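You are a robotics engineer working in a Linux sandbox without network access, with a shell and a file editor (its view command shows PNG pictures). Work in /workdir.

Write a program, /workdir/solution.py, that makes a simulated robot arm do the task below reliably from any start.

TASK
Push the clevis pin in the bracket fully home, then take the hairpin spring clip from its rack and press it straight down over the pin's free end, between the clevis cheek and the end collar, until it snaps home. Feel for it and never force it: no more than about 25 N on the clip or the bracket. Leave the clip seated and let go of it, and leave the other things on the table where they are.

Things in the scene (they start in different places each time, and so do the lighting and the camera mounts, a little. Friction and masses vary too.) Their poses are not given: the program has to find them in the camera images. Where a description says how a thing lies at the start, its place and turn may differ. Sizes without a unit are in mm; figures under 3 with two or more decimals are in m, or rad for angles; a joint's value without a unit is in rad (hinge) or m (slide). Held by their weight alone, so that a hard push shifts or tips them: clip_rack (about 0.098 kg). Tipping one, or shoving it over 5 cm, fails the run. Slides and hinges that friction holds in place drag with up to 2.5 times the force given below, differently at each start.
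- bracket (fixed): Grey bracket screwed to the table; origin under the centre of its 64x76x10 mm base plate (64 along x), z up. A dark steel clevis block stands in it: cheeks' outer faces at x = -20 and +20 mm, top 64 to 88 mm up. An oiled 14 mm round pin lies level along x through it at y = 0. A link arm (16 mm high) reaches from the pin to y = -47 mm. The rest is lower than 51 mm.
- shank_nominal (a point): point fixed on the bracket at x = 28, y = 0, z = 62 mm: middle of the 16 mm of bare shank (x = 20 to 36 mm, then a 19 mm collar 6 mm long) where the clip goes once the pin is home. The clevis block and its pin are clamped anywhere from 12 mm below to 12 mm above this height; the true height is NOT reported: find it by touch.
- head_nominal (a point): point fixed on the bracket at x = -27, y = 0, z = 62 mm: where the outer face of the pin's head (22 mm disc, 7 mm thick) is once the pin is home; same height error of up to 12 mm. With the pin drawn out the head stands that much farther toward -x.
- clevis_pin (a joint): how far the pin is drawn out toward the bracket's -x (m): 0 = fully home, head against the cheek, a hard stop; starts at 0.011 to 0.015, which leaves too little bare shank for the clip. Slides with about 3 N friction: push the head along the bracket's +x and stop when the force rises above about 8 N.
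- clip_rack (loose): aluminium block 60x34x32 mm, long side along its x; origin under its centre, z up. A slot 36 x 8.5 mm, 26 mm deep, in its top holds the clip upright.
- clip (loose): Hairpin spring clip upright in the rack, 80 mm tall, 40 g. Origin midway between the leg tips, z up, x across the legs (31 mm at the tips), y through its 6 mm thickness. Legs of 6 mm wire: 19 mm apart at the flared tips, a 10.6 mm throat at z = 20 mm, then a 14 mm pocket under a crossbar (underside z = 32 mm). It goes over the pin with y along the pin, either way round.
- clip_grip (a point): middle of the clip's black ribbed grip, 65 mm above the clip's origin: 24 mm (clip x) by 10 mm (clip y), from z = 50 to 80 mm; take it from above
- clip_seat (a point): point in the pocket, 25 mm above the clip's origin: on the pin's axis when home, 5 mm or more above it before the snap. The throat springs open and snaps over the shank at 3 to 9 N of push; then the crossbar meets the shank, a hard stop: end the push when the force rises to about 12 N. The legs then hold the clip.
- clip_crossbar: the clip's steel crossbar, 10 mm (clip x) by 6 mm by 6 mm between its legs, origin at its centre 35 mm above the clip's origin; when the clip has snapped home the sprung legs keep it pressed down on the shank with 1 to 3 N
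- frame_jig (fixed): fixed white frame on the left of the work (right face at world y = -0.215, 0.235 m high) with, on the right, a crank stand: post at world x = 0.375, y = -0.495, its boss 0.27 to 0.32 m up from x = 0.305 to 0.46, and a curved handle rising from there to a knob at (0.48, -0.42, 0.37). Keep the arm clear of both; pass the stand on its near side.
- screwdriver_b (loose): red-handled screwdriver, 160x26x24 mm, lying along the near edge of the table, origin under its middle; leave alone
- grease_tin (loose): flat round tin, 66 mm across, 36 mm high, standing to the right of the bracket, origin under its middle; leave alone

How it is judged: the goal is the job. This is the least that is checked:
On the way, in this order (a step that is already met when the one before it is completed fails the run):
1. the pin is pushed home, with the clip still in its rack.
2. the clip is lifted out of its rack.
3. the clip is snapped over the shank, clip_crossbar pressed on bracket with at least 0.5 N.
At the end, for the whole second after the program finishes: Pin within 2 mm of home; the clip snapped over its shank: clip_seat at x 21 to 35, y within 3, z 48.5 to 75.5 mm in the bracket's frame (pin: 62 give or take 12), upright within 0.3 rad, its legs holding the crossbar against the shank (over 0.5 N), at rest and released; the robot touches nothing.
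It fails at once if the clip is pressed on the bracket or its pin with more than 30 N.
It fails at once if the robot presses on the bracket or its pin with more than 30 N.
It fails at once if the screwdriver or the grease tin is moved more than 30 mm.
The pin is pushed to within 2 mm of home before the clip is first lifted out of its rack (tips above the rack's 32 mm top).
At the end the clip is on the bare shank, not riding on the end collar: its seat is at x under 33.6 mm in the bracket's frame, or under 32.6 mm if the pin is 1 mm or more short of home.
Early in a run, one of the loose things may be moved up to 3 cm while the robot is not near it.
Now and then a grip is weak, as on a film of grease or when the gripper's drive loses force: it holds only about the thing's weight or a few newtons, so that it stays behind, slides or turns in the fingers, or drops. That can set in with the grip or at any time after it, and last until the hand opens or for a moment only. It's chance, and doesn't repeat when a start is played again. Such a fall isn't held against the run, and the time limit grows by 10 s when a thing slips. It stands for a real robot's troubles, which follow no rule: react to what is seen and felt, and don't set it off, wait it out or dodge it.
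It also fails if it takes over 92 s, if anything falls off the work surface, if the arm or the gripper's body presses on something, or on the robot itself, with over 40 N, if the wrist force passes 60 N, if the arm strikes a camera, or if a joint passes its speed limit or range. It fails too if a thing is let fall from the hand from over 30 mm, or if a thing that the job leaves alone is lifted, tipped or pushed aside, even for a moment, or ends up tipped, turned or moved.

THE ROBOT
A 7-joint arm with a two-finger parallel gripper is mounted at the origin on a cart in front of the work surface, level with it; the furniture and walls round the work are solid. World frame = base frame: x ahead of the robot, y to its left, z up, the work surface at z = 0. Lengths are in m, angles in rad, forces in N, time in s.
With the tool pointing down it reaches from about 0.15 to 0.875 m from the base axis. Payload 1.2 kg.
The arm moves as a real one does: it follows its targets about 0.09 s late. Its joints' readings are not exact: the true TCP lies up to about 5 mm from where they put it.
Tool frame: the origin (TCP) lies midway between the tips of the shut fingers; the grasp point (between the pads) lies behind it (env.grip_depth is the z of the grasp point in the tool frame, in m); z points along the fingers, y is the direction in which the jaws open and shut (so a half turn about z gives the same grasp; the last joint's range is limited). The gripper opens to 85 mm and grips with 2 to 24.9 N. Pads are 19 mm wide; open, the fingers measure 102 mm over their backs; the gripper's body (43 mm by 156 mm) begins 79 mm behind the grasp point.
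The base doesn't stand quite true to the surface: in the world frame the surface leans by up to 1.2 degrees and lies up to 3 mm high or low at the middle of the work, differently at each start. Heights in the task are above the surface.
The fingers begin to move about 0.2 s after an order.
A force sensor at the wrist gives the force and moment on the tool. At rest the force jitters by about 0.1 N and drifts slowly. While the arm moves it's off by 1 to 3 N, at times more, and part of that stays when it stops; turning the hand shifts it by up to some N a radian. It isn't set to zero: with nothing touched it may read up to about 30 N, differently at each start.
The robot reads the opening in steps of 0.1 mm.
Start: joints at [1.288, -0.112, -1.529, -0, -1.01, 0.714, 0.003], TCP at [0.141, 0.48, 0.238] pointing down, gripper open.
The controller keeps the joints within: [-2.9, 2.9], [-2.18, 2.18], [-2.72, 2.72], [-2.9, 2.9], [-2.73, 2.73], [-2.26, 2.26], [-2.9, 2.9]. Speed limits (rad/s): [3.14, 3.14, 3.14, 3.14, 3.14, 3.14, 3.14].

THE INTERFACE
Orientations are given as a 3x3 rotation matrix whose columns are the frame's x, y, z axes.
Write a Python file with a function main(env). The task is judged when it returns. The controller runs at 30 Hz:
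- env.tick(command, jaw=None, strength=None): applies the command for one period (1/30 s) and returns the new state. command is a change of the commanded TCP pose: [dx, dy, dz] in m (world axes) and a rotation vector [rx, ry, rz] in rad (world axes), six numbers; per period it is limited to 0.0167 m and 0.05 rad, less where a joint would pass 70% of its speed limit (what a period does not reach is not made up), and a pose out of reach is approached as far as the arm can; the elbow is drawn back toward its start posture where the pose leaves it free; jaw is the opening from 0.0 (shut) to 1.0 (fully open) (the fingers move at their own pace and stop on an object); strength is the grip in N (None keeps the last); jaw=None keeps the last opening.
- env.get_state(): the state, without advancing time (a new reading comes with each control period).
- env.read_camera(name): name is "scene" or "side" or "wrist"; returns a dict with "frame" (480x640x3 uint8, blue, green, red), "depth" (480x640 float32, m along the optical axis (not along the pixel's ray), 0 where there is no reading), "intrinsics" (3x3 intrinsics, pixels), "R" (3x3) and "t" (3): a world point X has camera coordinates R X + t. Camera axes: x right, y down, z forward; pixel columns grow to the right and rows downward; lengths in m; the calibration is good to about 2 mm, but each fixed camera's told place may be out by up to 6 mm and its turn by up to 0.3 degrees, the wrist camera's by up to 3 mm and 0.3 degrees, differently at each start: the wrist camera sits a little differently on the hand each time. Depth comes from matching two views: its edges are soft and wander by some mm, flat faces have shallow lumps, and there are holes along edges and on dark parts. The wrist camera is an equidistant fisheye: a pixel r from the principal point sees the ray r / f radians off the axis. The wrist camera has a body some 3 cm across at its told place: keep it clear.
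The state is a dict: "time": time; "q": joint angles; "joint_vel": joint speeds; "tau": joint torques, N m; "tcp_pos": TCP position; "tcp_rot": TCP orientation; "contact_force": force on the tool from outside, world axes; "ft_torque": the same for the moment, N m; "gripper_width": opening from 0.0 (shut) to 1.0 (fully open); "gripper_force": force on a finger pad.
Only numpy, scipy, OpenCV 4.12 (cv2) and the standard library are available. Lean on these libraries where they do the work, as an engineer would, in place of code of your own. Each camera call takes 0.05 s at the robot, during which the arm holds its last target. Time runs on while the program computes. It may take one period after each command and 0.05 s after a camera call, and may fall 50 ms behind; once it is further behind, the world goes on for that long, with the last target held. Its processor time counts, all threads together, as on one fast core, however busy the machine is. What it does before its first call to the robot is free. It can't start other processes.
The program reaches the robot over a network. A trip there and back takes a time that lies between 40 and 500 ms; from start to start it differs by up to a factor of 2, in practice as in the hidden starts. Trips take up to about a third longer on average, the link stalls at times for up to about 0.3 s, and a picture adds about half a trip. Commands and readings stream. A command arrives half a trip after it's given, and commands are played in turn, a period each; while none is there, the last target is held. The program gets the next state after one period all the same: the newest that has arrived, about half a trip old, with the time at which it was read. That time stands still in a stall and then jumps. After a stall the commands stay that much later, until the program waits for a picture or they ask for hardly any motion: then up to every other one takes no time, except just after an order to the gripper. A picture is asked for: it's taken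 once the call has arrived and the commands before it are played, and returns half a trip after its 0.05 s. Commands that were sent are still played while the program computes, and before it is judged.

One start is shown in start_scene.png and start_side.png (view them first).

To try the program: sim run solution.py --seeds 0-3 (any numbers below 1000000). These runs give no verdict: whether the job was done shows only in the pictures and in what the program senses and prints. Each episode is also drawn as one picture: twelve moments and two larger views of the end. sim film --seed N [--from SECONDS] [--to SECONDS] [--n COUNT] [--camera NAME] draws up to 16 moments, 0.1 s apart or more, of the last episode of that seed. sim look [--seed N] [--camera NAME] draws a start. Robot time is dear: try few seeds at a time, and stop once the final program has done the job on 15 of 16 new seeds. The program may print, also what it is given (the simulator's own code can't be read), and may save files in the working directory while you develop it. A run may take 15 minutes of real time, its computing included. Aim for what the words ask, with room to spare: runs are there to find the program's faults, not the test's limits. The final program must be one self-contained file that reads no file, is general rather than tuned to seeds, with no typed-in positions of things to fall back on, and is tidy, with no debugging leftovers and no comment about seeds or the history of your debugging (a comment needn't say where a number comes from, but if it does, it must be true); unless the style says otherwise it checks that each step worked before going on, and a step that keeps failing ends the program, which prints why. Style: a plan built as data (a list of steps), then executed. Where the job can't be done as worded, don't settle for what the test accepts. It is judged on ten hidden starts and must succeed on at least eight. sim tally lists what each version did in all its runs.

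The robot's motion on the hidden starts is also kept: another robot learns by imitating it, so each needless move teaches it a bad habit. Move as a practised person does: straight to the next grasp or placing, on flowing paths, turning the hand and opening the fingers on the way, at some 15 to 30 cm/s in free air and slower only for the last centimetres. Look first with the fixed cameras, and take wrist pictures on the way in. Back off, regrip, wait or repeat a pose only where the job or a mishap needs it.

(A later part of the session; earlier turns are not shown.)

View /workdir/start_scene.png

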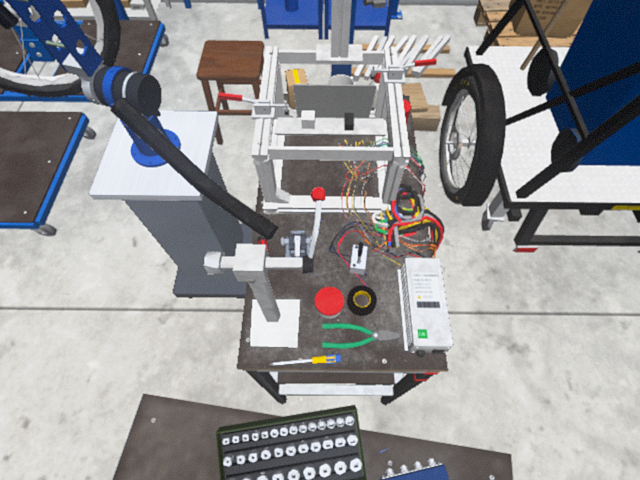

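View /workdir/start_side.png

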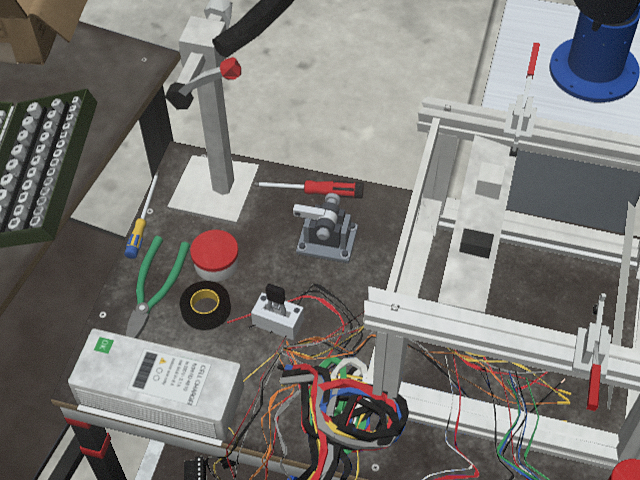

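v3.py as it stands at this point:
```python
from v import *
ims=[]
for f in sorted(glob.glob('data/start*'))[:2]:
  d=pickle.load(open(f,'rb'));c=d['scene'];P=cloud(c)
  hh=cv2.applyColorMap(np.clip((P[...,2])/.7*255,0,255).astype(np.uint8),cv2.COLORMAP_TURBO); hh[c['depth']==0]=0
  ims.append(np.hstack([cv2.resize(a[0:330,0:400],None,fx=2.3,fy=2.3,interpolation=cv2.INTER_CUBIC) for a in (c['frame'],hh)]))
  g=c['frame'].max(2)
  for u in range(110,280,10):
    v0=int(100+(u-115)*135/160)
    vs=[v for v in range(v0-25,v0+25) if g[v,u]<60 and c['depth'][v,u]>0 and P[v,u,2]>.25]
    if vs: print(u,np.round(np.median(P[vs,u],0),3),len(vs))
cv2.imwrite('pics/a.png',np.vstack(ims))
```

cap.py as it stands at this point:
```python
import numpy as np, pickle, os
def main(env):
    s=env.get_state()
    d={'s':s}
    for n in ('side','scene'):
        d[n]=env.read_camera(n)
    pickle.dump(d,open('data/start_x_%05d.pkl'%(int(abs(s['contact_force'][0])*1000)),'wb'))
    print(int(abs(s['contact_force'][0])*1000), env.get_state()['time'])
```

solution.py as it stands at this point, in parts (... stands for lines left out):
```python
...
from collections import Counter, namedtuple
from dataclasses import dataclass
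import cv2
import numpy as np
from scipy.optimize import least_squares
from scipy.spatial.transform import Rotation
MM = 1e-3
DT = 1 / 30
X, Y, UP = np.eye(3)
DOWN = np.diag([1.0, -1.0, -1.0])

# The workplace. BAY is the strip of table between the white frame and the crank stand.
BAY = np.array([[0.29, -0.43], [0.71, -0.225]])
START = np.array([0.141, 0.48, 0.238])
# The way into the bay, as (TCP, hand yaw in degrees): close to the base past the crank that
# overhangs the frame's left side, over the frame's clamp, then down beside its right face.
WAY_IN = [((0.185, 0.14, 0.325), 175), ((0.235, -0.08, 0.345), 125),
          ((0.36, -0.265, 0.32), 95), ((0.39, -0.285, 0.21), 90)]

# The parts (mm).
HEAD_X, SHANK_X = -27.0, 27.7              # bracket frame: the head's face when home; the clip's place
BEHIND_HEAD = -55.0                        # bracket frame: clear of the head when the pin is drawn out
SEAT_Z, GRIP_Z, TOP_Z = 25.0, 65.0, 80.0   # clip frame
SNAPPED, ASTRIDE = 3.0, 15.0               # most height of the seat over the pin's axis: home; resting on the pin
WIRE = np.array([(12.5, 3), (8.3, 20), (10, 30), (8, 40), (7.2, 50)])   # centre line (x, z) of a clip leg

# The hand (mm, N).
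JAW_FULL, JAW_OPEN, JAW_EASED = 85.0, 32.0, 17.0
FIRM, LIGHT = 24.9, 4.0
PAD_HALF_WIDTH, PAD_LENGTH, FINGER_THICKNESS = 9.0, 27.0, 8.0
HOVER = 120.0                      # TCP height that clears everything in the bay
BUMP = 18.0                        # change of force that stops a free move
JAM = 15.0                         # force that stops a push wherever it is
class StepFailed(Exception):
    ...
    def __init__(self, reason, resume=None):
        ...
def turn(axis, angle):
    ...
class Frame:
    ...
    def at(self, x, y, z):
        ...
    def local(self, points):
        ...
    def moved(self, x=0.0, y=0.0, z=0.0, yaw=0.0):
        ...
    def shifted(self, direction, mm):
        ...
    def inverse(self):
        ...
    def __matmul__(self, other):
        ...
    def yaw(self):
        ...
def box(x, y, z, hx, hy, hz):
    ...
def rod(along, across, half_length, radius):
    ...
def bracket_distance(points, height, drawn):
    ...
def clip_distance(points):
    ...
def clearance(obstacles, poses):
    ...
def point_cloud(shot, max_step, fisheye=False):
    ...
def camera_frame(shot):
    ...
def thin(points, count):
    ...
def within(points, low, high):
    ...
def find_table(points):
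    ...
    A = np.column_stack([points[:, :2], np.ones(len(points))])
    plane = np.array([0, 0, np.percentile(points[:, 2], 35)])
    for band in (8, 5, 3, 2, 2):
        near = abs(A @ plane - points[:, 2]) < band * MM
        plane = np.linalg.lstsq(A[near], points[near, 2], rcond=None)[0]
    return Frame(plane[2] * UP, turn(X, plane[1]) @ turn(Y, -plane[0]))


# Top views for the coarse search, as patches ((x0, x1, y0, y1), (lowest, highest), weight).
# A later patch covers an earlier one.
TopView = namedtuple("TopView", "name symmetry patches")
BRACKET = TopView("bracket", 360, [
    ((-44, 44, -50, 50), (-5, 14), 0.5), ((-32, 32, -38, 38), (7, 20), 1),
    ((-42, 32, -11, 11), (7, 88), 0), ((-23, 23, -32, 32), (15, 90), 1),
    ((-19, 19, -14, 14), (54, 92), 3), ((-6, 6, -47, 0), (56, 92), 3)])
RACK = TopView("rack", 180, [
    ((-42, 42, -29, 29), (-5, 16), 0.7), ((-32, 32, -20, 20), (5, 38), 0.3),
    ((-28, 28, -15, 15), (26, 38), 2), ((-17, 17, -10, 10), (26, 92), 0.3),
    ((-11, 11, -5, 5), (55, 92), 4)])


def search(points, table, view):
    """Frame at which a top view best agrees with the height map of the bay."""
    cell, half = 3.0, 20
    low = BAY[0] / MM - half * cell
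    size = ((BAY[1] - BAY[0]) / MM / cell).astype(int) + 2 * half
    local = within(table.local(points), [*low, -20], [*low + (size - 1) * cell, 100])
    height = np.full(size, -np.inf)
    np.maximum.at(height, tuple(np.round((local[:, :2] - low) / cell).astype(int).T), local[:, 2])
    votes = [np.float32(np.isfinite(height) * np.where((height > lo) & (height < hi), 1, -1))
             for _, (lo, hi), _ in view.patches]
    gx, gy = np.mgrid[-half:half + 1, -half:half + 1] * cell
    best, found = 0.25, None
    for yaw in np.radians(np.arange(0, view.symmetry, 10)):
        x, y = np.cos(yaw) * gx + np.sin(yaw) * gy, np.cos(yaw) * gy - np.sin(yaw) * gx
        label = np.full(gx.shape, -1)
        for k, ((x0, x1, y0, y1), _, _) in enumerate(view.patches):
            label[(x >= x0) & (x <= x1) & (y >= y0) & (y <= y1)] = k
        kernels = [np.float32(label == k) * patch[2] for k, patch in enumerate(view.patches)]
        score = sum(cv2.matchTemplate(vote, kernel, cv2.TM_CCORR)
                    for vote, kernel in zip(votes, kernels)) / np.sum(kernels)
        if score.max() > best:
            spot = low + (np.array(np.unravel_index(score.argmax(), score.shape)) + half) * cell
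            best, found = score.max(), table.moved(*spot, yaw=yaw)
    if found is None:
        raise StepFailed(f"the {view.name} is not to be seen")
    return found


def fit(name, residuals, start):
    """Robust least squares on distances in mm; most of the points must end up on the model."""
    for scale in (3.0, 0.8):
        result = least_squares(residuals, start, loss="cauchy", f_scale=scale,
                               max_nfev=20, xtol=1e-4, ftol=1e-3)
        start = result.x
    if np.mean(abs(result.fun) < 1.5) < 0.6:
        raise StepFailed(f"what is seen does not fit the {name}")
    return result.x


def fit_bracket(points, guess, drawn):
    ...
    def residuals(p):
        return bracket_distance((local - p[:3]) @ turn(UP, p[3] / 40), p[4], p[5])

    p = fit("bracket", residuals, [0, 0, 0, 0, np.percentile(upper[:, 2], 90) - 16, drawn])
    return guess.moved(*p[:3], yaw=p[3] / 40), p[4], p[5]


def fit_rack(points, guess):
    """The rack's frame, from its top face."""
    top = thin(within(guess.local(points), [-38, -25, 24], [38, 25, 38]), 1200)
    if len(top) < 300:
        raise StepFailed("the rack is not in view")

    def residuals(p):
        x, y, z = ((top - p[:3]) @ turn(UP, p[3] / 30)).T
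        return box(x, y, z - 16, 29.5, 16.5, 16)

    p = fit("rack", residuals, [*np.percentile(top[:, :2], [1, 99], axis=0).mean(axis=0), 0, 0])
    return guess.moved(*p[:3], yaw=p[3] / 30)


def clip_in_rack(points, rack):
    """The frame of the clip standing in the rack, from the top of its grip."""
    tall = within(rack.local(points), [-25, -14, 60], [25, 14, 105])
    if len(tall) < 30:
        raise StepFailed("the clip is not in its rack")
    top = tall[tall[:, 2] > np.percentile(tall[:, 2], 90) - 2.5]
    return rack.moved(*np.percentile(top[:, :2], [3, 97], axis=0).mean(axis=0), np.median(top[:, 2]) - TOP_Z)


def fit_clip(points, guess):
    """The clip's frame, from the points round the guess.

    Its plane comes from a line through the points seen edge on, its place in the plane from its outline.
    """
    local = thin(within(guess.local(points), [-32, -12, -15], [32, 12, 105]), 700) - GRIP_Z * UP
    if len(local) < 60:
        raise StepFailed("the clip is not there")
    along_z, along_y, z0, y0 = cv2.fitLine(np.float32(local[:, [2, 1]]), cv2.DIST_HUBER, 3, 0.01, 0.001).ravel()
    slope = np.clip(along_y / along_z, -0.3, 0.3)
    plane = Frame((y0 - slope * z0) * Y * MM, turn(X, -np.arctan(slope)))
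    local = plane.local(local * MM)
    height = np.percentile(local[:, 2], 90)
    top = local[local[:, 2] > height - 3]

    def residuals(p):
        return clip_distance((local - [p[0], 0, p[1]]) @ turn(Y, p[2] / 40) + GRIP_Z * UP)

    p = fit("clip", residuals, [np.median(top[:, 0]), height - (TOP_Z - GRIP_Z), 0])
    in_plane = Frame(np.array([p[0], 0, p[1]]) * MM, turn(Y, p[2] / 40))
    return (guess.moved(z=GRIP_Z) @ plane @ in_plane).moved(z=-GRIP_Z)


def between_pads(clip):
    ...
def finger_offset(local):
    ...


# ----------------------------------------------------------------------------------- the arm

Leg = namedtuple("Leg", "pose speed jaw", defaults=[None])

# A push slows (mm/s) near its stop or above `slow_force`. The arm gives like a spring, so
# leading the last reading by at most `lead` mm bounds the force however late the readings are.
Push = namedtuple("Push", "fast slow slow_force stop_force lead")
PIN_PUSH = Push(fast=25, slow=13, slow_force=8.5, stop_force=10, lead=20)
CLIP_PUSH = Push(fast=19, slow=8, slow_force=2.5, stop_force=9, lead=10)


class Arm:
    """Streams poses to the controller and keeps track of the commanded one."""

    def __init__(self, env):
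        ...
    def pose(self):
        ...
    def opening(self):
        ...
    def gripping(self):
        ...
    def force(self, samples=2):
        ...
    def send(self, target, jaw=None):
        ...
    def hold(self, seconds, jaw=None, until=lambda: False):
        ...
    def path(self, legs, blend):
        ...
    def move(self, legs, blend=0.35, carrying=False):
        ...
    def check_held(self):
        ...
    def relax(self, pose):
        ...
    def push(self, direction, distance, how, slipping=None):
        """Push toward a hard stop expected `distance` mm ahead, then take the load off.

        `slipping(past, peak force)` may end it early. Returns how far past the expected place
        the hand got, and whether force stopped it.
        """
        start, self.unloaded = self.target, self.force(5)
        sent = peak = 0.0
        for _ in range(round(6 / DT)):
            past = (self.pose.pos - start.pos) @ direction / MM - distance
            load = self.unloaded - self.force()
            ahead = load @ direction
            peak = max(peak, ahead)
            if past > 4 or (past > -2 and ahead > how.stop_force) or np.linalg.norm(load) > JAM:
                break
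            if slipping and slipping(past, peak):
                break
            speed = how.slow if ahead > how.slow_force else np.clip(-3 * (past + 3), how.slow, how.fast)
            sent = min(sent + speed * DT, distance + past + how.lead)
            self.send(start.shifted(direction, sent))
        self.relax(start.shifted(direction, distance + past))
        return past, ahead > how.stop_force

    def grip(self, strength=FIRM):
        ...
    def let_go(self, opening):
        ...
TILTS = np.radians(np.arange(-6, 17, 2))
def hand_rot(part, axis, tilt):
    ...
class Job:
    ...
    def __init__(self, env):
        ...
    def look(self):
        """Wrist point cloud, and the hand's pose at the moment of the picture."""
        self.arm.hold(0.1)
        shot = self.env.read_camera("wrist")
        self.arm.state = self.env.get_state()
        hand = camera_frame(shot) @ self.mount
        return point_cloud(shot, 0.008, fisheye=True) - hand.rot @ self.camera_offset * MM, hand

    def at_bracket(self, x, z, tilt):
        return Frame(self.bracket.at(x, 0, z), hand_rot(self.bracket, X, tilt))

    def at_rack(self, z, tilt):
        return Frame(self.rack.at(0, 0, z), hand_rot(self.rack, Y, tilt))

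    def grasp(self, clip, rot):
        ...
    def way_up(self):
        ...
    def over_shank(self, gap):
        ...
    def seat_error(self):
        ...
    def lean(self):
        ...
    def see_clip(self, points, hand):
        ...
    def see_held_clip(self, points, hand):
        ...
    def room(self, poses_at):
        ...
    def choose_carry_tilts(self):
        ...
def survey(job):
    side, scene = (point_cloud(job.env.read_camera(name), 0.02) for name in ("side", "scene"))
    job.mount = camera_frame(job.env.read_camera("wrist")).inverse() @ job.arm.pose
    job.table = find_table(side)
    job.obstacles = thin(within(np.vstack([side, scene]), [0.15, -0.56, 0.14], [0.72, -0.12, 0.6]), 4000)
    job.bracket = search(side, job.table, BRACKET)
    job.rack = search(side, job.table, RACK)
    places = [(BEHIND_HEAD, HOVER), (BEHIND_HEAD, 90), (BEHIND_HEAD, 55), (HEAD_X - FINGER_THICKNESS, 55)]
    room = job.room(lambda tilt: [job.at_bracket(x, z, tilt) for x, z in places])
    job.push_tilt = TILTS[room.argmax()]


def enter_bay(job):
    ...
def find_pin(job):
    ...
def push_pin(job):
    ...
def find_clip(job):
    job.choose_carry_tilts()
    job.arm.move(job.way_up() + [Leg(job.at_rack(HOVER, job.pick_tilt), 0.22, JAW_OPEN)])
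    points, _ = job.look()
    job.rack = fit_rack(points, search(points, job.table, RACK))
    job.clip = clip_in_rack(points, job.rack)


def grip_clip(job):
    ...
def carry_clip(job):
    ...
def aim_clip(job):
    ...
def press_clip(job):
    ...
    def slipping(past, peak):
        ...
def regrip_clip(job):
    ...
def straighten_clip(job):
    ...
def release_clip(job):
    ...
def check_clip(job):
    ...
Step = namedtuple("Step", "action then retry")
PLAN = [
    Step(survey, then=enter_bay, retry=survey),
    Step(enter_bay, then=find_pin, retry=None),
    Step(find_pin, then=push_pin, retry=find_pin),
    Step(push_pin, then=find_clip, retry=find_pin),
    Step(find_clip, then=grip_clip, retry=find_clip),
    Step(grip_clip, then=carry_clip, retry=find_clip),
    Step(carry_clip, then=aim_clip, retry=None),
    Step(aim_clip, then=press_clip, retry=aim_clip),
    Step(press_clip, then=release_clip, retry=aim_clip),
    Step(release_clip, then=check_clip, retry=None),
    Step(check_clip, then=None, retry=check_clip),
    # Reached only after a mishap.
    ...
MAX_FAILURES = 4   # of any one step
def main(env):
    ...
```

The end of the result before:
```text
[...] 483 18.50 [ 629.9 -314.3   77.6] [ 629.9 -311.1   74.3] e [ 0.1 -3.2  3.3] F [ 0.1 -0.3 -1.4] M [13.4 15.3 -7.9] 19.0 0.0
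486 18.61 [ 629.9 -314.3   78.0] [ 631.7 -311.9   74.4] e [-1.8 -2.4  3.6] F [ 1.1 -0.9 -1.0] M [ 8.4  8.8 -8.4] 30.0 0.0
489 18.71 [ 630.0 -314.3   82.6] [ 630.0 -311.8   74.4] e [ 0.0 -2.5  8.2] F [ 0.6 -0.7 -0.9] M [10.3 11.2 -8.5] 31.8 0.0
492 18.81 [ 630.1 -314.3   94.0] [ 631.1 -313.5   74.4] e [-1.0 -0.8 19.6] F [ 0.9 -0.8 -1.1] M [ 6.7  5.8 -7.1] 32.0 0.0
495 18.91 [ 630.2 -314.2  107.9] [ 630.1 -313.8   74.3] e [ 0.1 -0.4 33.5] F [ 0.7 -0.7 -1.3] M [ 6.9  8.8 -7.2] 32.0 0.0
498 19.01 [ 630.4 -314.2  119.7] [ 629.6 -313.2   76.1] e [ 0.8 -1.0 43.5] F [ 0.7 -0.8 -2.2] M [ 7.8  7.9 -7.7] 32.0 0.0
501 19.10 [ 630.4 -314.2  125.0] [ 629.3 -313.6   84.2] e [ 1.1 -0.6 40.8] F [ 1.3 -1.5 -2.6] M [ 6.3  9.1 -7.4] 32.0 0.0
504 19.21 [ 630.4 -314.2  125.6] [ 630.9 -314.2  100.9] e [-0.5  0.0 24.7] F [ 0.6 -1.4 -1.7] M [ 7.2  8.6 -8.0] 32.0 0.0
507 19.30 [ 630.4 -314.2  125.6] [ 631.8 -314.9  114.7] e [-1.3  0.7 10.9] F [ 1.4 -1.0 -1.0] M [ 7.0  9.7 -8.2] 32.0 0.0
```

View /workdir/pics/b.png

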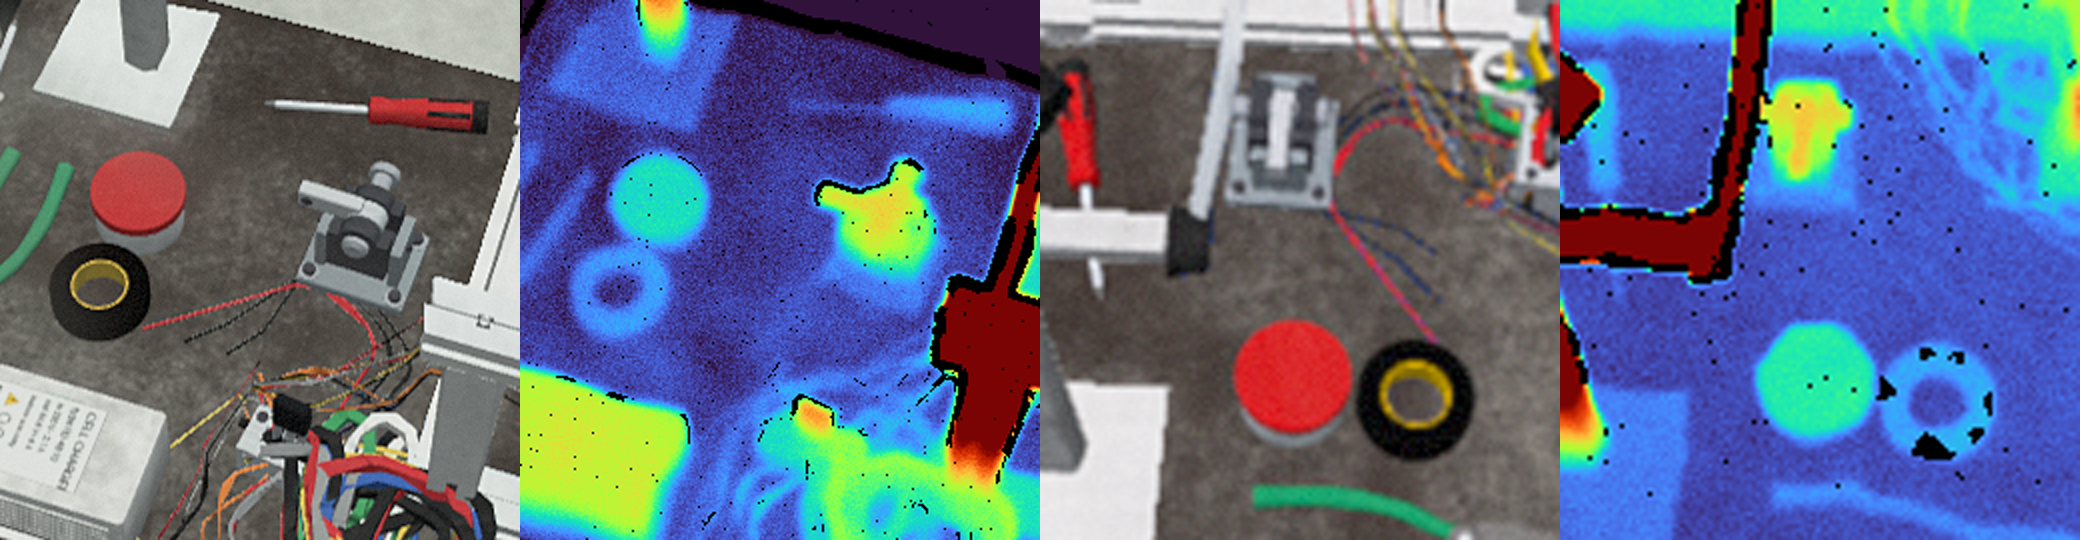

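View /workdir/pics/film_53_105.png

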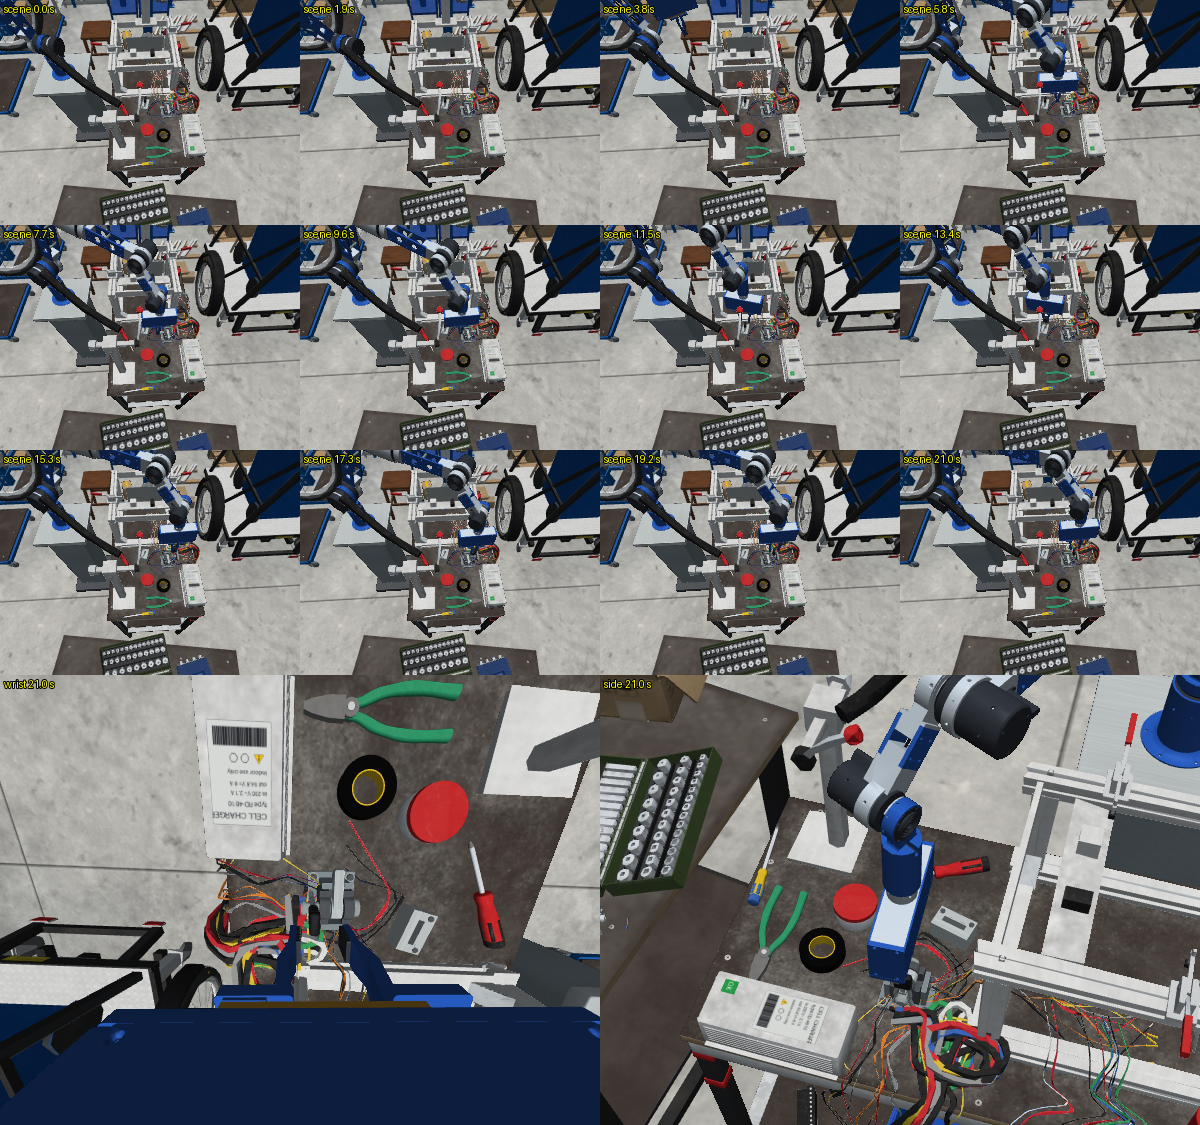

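```bash
cd /workdir; cp solution.py v2sol.py; python3 - <<'E'
s=open('solution.py').read()
def rep(a,b):
    global s
    assert s.count(a)==1,(a,s.count(a)); s=s.replace(a,b)
def between(a,b,new):
    global s
    i=s.index(a);j=s.index(b,i);s=s[:i]+new+s[j:]
between("# Top views for","    cell, half",'''# Top views for the coarse search, as patches ((x0, x1, y0, y1), (lowest, highest), weight).
# A later patch covers an earlier one. Cables up to CABLES high may lie over any of them.
TopView = namedtuple("TopView", "symmetry patches")
BRACKET = TopView(360, [
    ((-44, 44, -50, 50), (-5, 14), 0.5), ((-32, 32, -38, 38), (7, 20), 1),
    ((-42, 32, -11, 11), (7, 88), 0), ((-23, 23, -32, 32), (15, 90), 1),
    ((-19, 19, -14, 14), (54, 92), 3), ((-6, 6, -47, 0), (56, 92), 3)])
RACK = TopView(180, [
    ((-42, 42, -29, 29), (-5, 16), 0.7), ((-32, 32, -20, 20), (5, 38), 0.3),
    ((-28, 28, -15, 15), (26, 38), 2), ((-17, 17, -10, 10), (26, 92), 0.3),
    ((-11, 11, -5, 5), (CABLES, 95), 10)])
Match = namedtuple("Match", "score frame")


def search(points, table, view):
    """Where a top view best agrees with the height map of the bay; the score is 1 at most."""
''')
rep("np.where((height > lo) & (height < hi), 1, -1))","np.select([height < lo, height < hi, height < CABLES], [-1, 1, 0], -1))")
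rep("best, found = 0.25, None","best = Match(-np.inf, None)")
between("        if score.max() > best:","def fit(name",'''        if score.max() > best.score:
            spot = low + (np.array(np.unravel_index(score.argmax(), score.shape)) + half) * cell
            best = Match(score.max(), table.moved(*spot, yaw=yaw))
    return best


def locate(name, matches):
    """The frame of the best of several matches."""
    best = max(matches, key=lambda match: match.score)
    if best.score < 0.25:
        raise StepFailed(f"the {name} is not to be seen")
    return best.frame


''')
between("def fit_rack","def fit_clip",'''def clip_in_rack(points, rack):
    """The frame of the clip standing in the rack, from the top of its grip."""
    tall = within(rack.local(points), [-25, -16, CABLES + 5], [25, 16, 105])
    if len(tall) < 60:
        raise StepFailed("the clip is not in its rack")
    top = tall[tall[:, 2] > np.percentile(tall[:, 2], 90) - 2.5]
    long_side = np.linalg.eigh(np.cov(top[:, :2].T))[1][:, 1]
    yaw = np.arctan(long_side[1] / long_side[0])
    middle = np.percentile(top @ turn(UP, yaw), [3, 97], axis=0).mean(axis=0)
    return rack.moved(yaw=yaw).moved(*middle - TOP_Z * UP)


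''')
rep("START = np","CABLES = 68.0   # mm: how high the loose cables at its far end reach\nSTART = np")
rep('''    job.bracket = search(side, job.table, BRACKET)
    job.rack = search(side, job.table, RACK)
''','''    job.bracket = locate("bracket", [search(side, job.table, BRACKET)])
    job.rack = locate("rack", [search(side, job.table, RACK), search(scene, find_table(scene), RACK)])
''')
rep('''    job.rack = fit_rack(points, search(points, job.table, RACK))
    job.clip = clip_in_rack(points, job.rack)
''','''    job.clip = clip_in_rack(points, locate("clip in its rack", [search(points, job.table, RACK)]))
    job.rack = job.clip.moved(z=-job.table.local(job.clip.pos)[2])
''')
# push: never draw the command back, and steer onto the line
rep('stop_force lead")','stop_force lead steer")')
rep("lead=20)","lead=20, steer=0)");rep("lead=10)","lead=10, steer=1.5)")
rep("bounds the force however late the readings are.\n","bounds the force however late the readings are.\n# `steer` is the rate (1/s) at which a sideways drift of the hand is taken out.\n")
rep('''        for _ in range(round(6 / DT)):
            past = (self.pose.pos - start.pos) @ direction / MM - distance
''','''        trim = np.zeros(3)
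        for k in range(round(6 / DT)):
            moved = (self.pose.pos - start.pos) / MM
            past = moved @ direction - distance
''')
rep('''            sent = min(sent + speed * DT, distance + past + how.lead)
            self.send(start.shifted(direction, sent))
        self.relax(start.shifted(direction, distance + past))
''','''            sent += np.clip(distance + past + how.lead - sent, 0, speed * DT)
            if k * DT > 0.4:
                trim = np.clip(trim - how.steer * DT * (moved - moved @ direction * direction), -3, 3)
            self.send(start.shifted(direction, sent).shifted(trim, 1))
        self.relax(self.target.shifted(direction, distance + past - sent))
''')
rep("-27.0, 27.7","-27.0, 27.3")
open('solution.py','w').write(s)
E
cat > t3.py <<'E'
from solution import *
import v2sol,pickle,glob
np.set_printoptions(precision=1,suppress=True,linewidth=200)
def ms(m): return '%.2f %s %4.0f'%(m.score,np.int_(m.frame.pos[:2]*1e3),np.degrees(m.frame.yaw))
def second(P,T,V,m):
    L=m.frame.local(P);return search(P[np.hypot(L[:,0],L[:,1])>45],T,V).score
for f in sorted(glob.glob('data/start*'))+['data/run_7160.pkl']:
    d=pickle.load(open(f,'rb'))
    if 'run' in f: d={'side':d[1][0][1],'scene':d[1][1][1]}
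    a,b=(point_cloud(d[n],.02) for n in('side','scene'));T=find_table(a);Tb=find_table(b)
    B=search(a,T,BRACKET);r=search(a,T,RACK);r2=search(b,Tb,RACK)
    print(f[5:-4].ljust(14),'B',ms(B),'(%.2f)'%second(a,T,BRACKET,B),'| R',ms(r),'(%.2f)'%second(a,T,RACK,r),'| scene',ms(r2),'(%.2f)'%second(b,Tb,RACK,r2))
for f in glob.glob('data/run_*'):
    log,pics=pickle.load(open(f,'rb'));W=[p for p in pics if p[0]=='wrist' and p[3]>0]
    if len(W)<2: continue
    P=point_cloud(W[1][1],.008,True);T=find_table(P);m=search(P,T,RACK);c=clip_in_rack(P,m.frame);r=v2sol.fit_rack(P,m.frame)
    q=within(T.local(P),[640,-400,40],[720,-240,120])
    print(f,ms(m),'(%.2f)'%second(P,T,RACK,m),r.local(c.pos),'%.1f'%np.degrees(c.yaw-r.yaw),'cable top %.0f'%(np.percentile(q[:,2],99.8) if len(q) else 0))
E
python3 t3.py
```

```text
start_0_7777   B 0.73 [ 592 -313]   -0 (0.72) | R 0.69 [ 490 -352]   90 (0.31) | scene 0.40 [ 598 -324]   50 (0.32)
start_1_2563   B 0.77 [ 430 -306]   10 (0.72) | R 0.58 [ 574 -333]   60 (0.41) | scene 0.44 [ 574 -336]   70 (0.33)
start_2_8483   B 0.72 [ 700 -390]   90 (0.72) | R 0.64 [ 589 -285]  110 (0.33) | scene 0.44 [ 586 -294]   90 (0.37)
start_3_631    B 0.75 [ 478 -331]  -10 (0.72) | R 0.63 [ 586 -298]   90 (0.32) | scene 0.36 [ 478 -342]   80 (0.33)
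start_x_00266  B 0.72 [ 700 -405]    0 (0.71) | R 0.56 [ 535 -279]  100 (0.38) | scene 0.40 [ 538 -280]   90 (0.36)
start_x_03913  B 0.75 [ 505 -294]  -10 (0.72) | R 0.70 [ 622 -291]  100 (0.41) | scene 0.39 [ 625 -294]   90 (0.37)
start_x_03935  B 0.71 [ 697 -405]   -0 (0.62) | R 0.78 [ 517 -312]   90 (0.35) | scene 0.40 [ 517 -315]   90 (0.34)
start_x_03951  B 0.72 [ 706 -397]   -0 (0.68) | R 0.66 [ 574 -343]   90 (0.38) | scene 0.35 [ 487 -342]   80 (0.30)
start_x_04607  B 0.76 [ 469 -340]   -0 (0.72) | R 0.68 [ 616 -325]  110 (0.31) | scene 0.29 [ 439 -349]  170 (0.28)
start_x_05430  B 0.72 [ 703 -387]   90 (0.69) | R 0.68 [ 562 -279]  110 (0.38) | scene 0.43 [ 562 -285]  120 (0.16)
start_x_06463  B 0.73 [ 451 -336]    0 (0.72) | R 0.64 [ 604 -279]   80 (0.41) | scene 0.32 [ 604 -282]   70 (0.25)
start_x_08670  B 0.73 [ 448 -333]  -10 (0.71) | R 0.65 [ 577 -306]  110 (0.33) | scene 0.44 [ 574 -304]   90 (0.37)
start_x_08808  B 0.71 [ 706 -390]   80 (0.67) | R 0.61 [ 493 -288]  110 (0.42) | scene 0.37 [ 493 -294]  100 (0.25)
start_x_10653  B 0.72 [ 697 -409]   -0 (0.70) | R 0.68 [ 583 -331]  100 (0.20) | scene 0.52 [ 580 -321]   90 (0.23)
start_x_12916  B 0.72 [ 706 -405]   10 (0.58) | R 0.56 [ 589 -345]   90 (0.14) | scene 0.45 [ 574 -345]   90 (0.17)
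start_x_19203  B 0.72 [ 703 -408]    0 (0.71) | R 0.71 [ 616 -351]   90 (0.37) | scene 0.45 [ 610 -352]   90 (0.32)
start_y_1631   B 0.72 [ 706 -403]   -0 (0.71) | R 0.50 [ 658 -295]   70 (0.44) | scene 0.46 [ 649 -301]   90 (0.32)
run_7160       B 0.72 [ 697 -402]    0 (0.70) | R 0.70 [ 493 -282]   70 (0.13) | scene 0.39 [ 493 -279]   90 (0.23)
data/run_8483.pkl 0.76 [ 583 -285]  110 (0.33) [-1.3 -0.3  5.1] 0.0 cable top 62
data/run_12916.pkl 0.77 [ 574 -340]   90 (0.28) [-1.7 -0.6  5.4] -1.5 cable top 63
data/run_3935.pkl 0.84 [ 514 -312]   90 (0.32) [-1.8 -0.   5.8] -2.2 cable top 63
data/run_8670.pkl 0.83 [ 571 -307]  100 (0.34) [-1.5 -0.6  5.5] 3.3 cable top 63
data/run_2563.pkl 0.82 [ 571 -330]   70 (0.37) [-1.5  0.7  5.4] -2.4 cable top 63
data/run_266.pkl 0.80 [ 529 -270]  110 (0.31) [-1.2 -0.9  5.6] 0.3 cable top 63
data/run_631.pkl 0.76 [ 574 -297]  100 (0.33) [-0.9 -1.1  5.7] 2.0 cable top 63
data/run_6463.pkl 0.76 [ 601 -276]   70 (0.36) [-1.5 -0.1  5.5] 3.4 cable top 63
data/run_4607.pkl 0.80 [ 607 -324]  110 (0.32) [-1.   0.1  5.7] 0.4 cable top 63
data/run_8808.pkl 0.80 [ 484 -291]  110 (0.43) [-1.2 -0.9  5.6] -1.0 cable top 63
data/run_5430.pkl 0.81 [ 559 -285]  110 (0.35) [-0.8 -1.4  5.5] 1.8 cable top 63
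data/run_7160.pkl 0.86 [ 487 -279]   70 (0.25) [-0.2 -0.6  5.4] -0.9 cable top 63
data/run_7777.pkl 0.86 [ 481 -349]   90 (0.27) [-1.8 -0.3  5.5] 0.9 cable top 63
data/run_19203.pkl 0.75 [ 613 -348]   90 (0.30) [-0.4 -0.9  5.4] 1.4 cable top 63
```

```bash
cd /workdir; python3 - <<'E'
s=open('solution.py').read()
def rep(a,b):
    global s
    assert s.count(a)==1,(a,s.count(a)); s=s.replace(a,b)
rep("Cables up to CABLES high may lie over any of them.","What lies over a patch, up to the height `cover`, doesn't count.")
rep('"symmetry patches"','"symmetry cover patches"');rep("TopView(360, [","TopView(360, 0, [");rep("TopView(180, [","TopView(180, CABLES, [")
rep("height < CABLES]","height < view.cover]")
rep('''    job.rack = locate("rack", [search(side, job.table, RACK), search(scene, find_table(scene), RACK)])
''','''    job.rack = locate("rack", [job.search_rack(side), job.search_rack(scene)])
''')
rep("[search(points, job.table, RACK)]","[job.search_rack(points)]")
rep('''    def at_bracket(self''','''    def search_rack(self, points):
        x, y, _ = self.bracket.local(points).T
        return search(points[(abs(x) > 44) | (abs(y + 6) > 46)], find_table(points), RACK)

    def at_bracket(self''')
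open('solution.py','w').write(s)
E
sed -i "s/start_x_%05d/start_z_%05d/" cap.py; sim run cap.py --seeds 200-223 | grep -E '^    ' | awk '{printf "%s ", $1}'; echo
cat > t3.py <<'E'
from solution import *
import pickle,glob
def ms(m): return '%.2f %s %4.0f'%(m.score,np.int_(m.frame.pos[:2]*1e3),np.degrees(m.frame.yaw))
def cut(P,m): L=m.frame.local(P);return P[np.hypot(L[:,0],L[:,1])>45]
for f in sorted(glob.glob('data/start*'))+['data/run_7160.pkl']:
    d=pickle.load(open(f,'rb'))
    if 'run' in f: d={'side':d[1][0][1],'scene':d[1][1][1]}
    a,b=(point_cloud(d[n],.02) for n in('side','scene'));T=find_table(a)
    B=search(a,T,BRACKET);j=Job.__new__(Job);j.bracket=B.frame;r=j.search_rack(a);r2=j.search_rack(b)
    print(f[5:-4].ljust(14),'B',ms(B),'(%.2f)'%search(cut(a,B),T,BRACKET).score,'| R',ms(r),'(%.2f)'%j.search_rack(cut(a,r)).score,'| scene',ms(r2),'(%.2f)'%j.search_rack(cut(b,r2)).score,np.int_(B.frame.local(r.frame.pos)[:2]))
E
python3 t3.py
```

```text
10538 2412 11233 11405 3554 9884 21846 1398 13814 9432 9518 7512 15414 11876 18391 4012 4195 863 266 17398 9236 1102 2187 5959 
start_0_7777   B 0.70 [ 592 -313]   -0 (0.53) | R 0.69 [ 490 -352]   90 (0.14) | scene 0.32 [ 487 -357]   90 (0.14) [-101  -39]
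start_1_2563   B 0.76 [ 430 -306]   10 (0.53) | R 0.58 [ 574 -333]   60 (0.15) | scene 0.44 [ 574 -336]   70 (0.14) [137 -51]
start_2_8483   B 0.71 [ 403 -348]  -10 (0.56) | R 0.64 [ 589 -285]  110 (0.14) | scene 0.44 [ 586 -294]   90 (0.19) [172  94]
start_3_631    B 0.74 [ 478 -331]  -10 (0.55) | R 0.63 [ 586 -298]   90 (0.14) | scene 0.33 [ 577 -295]   90 (0.21) [100  51]
start_x_00266  B 0.70 [ 436 -300]   10 (0.54) | R 0.56 [ 535 -279]  100 (0.12) | scene 0.40 [ 538 -280]   90 (0.17) [101   3]
start_x_03913  B 0.74 [ 505 -294]  -10 (0.54) | R 0.70 [ 622 -291]  100 (0.14) | scene 0.39 [ 625 -294]   90 (0.16) [114  23]
start_x_03935  B 0.61 [ 373 -309]   10 (0.53) | R 0.78 [ 517 -312]   90 (0.14) | scene 0.40 [ 517 -315]   90 (0.17) [141 -27]
start_x_03951  B 0.67 [ 481 -331]   -0 (0.54) | R 0.66 [ 574 -343]   90 (0.14) | scene 0.30 [ 574 -345]   90 (0.19) [ 93 -11]
start_x_04607  B 0.75 [ 469 -340]   -0 (0.55) | R 0.68 [ 616 -325]  110 (0.15) | scene 0.28 [ 613 -331]   90 (0.17) [147  15]
start_x_05430  B 0.69 [ 430 -363]  -20 (0.54) | R 0.68 [ 562 -279]  110 (0.13) | scene 0.43 [ 562 -285]  120 (0.16) [ 95 124]
start_x_06463  B 0.71 [ 451 -336]    0 (0.54) | R 0.64 [ 604 -279]   80 (0.14) | scene 0.32 [ 604 -282]   70 (0.15) [153  56]
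start_x_08670  B 0.71 [ 448 -333]  -10 (0.53) | R 0.65 [ 577 -306]  110 (0.14) | scene 0.44 [ 574 -304]   90 (0.16) [122  48]
start_x_08808  B 0.61 [ 589 -300]   10 (0.54) | R 0.61 [ 493 -288]  110 (0.14) | scene 0.37 [ 493 -294]  100 (0.16) [-92  28]
start_x_10653  B 0.69 [ 484 -319]   10 (0.54) | R 0.68 [ 583 -331]  100 (0.14) | scene 0.52 [ 580 -321]   90 (0.20) [ 95 -29]
start_x_12916  B 0.56 [ 451 -348]    0 (0.55) | R 0.56 [ 589 -345]   90 (0.15) | scene 0.45 [ 574 -345]   90 (0.13) [138   3]
start_x_19203  B 0.70 [ 499 -345]  -20 (0.55) | R 0.71 [ 616 -351]   90 (0.17) | scene 0.45 [ 610 -352]   90 (0.16) [111  34]
start_y_1631   B 0.70 [ 493 -295]   -0 (0.55) | R 0.50 [ 658 -295]   70 (0.15) | scene 0.46 [ 649 -301]   90 (0.13) [165   0]
start_z_00266  B 0.69 [ 490 -288]  -10 (0.54) | R 0.79 [ 562 -339]   90 (0.13) | scene 0.49 [ 571 -343]   90 (0.16) [ 79 -37]
start_z_00863  B 0.73 [ 451 -352]   -0 (0.54) | R 0.64 [ 607 -298]   70 (0.15) | scene 0.36 [ 610 -289]   70 (0.14) [156  53]
start_z_01102  B 0.70 [ 472 -309]  -10 (0.54) | R 0.69 [ 565 -291]   90 (0.16) | scene 0.41 [ 574 -297]   90 (0.16) [88 33]
start_z_01398  B 0.67 [ 508 -282]  -10 (0.53) | R 0.60 [ 631 -309]  160 (0.14) | scene 0.42 [ 631 -321]  110 (0.16) [125  -5]
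start_z_02187  B 0.73 [ 427 -358]  -20 (0.55) | R 0.75 [ 574 -346]   70 (0.14) | scene 0.37 [ 577 -343]   70 (0.14) [134  61]
start_z_02412  B 0.72 [ 571 -325]  -10 (0.55) | R 0.69 [ 475 -295]  110 (0.15) | scene 0.20 [ 478 -304]  110 (0.19) [-99  12]
start_z_03554  B 0.77 [ 439 -315]    0 (0.56) | R 0.70 [ 556 -279]   90 (0.15) | scene 0.43 [ 556 -285]   90 (0.17) [117  36]
start_z_04012  B 0.69 [ 409 -369]    0 (0.54) | R 0.53 [ 652 -288]  110 (0.16) | scene 0.38 [ 649 -292]  110 (0.18) [243  81]
start_z_04195  B 0.71 [ 403 -300]  -10 (0.54) | R 0.63 [ 604 -285]   90 (0.15) | scene 0.36 [ 607 -286]   90 (0.17) [195  49]
start_z_05959  B 0.66 [ 424 -340]   -0 (0.56) | R 0.42 [ 517 -370]  110 (0.19) | scene 0.39 [ 517 -376]   90 (0.28) [ 92 -29]
start_z_07512  B 0.70 [ 430 -288]    0 (0.54) | R 0.73 [ 592 -300]   90 (0.17) | scene 0.48 [ 598 -306]   90 (0.17) [161 -11]
start_z_09236  B 0.69 [ 601 -331]  -20 (0.54) | R 0.66 [ 508 -334]   90 (0.14) | scene 0.43 [ 514 -331]   90 (0.15) [-86 -34]
start_z_09432  B 0.70 [ 445 -294]  -20 (0.53) | R 0.69 [ 541 -351]   90 (0.15) | scene 0.49 [ 535 -351]   90 (0.14) [109 -20]
start_z_09518  B 0.65 [ 604 -318]    0 (0.56) | R 0.63 [ 514 -324]   80 (0.20) | scene 0.50 [ 511 -324]   90 (0.19) [-89  -5]
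start_z_09884  B 0.70 [ 490 -292]   10 (0.55) | R 0.61 [ 604 -325]  110 (0.14) | scene 0.40 [ 601 -328]  110 (0.15) [106 -52]
start_z_10538  B 0.74 [ 475 -333]    0 (0.54) | R 0.72 [ 622 -336]   80 (0.18) | scene 0.32 [ 625 -339]   70 (0.17) [147  -3]
start_z_11233  B 0.70 [ 466 -336]  -10 (0.53) | R 0.64 [ 568 -297]   70 (0.14) | scene 0.38 [ 565 -309]   90 (0.13) [93 56]
start_z_11405  B 0.73 [ 595 -333]  -30 (0.53) | R 0.62 [ 493 -327]   90 (0.15) | scene 0.35 [ 502 -330]   90 (0.21) [-91 -45]
start_z_11876  B 0.71 [ 451 -361]   -0 (0.54) | R 0.72 [ 553 -319]   90 (0.14) | scene 0.47 [ 562 -319]   90 (0.18) [101  42]
start_z_13814  B 0.72 [ 427 -339]  -10 (0.53) | R 0.39 [ 556 -318]   60 (0.14) | scene 0.48 [ 556 -324]   70 (0.16) [123  43]
start_z_15414  B 0.72 [ 436 -348]    0 (0.54) | R 0.72 [ 529 -321]  110 (0.14) | scene 0.39 [ 529 -324]  110 (0.16) [93 26]
start_z_17398  B 0.72 [ 439 -300]   10 (0.54) | R 0.70 [ 541 -312]   80 (0.14) | scene 0.31 [ 538 -309]   90 (0.20) [ 98 -29]
start_z_18391  B 0.78 [ 463 -307]  -10 (0.53) | R 0.73 [ 586 -319]  110 (0.15) | scene 0.33 [ 583 -319]   90 (0.19) [123   9]
start_z_21846  B 0.69 [ 466 -325]   -0 (0.54) | R 0.74 [ 553 -307]   90 (0.13) | scene 0.40 [ 553 -306]   90 (0.18) [86 17]
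run_7160       B 0.61 [ 607 -318]    0 (0.54) | R 0.70 [ 493 -282]   70 (0.15) | scene 0.39 [ 493 -279]   90 (0.23) [-113   35]
```

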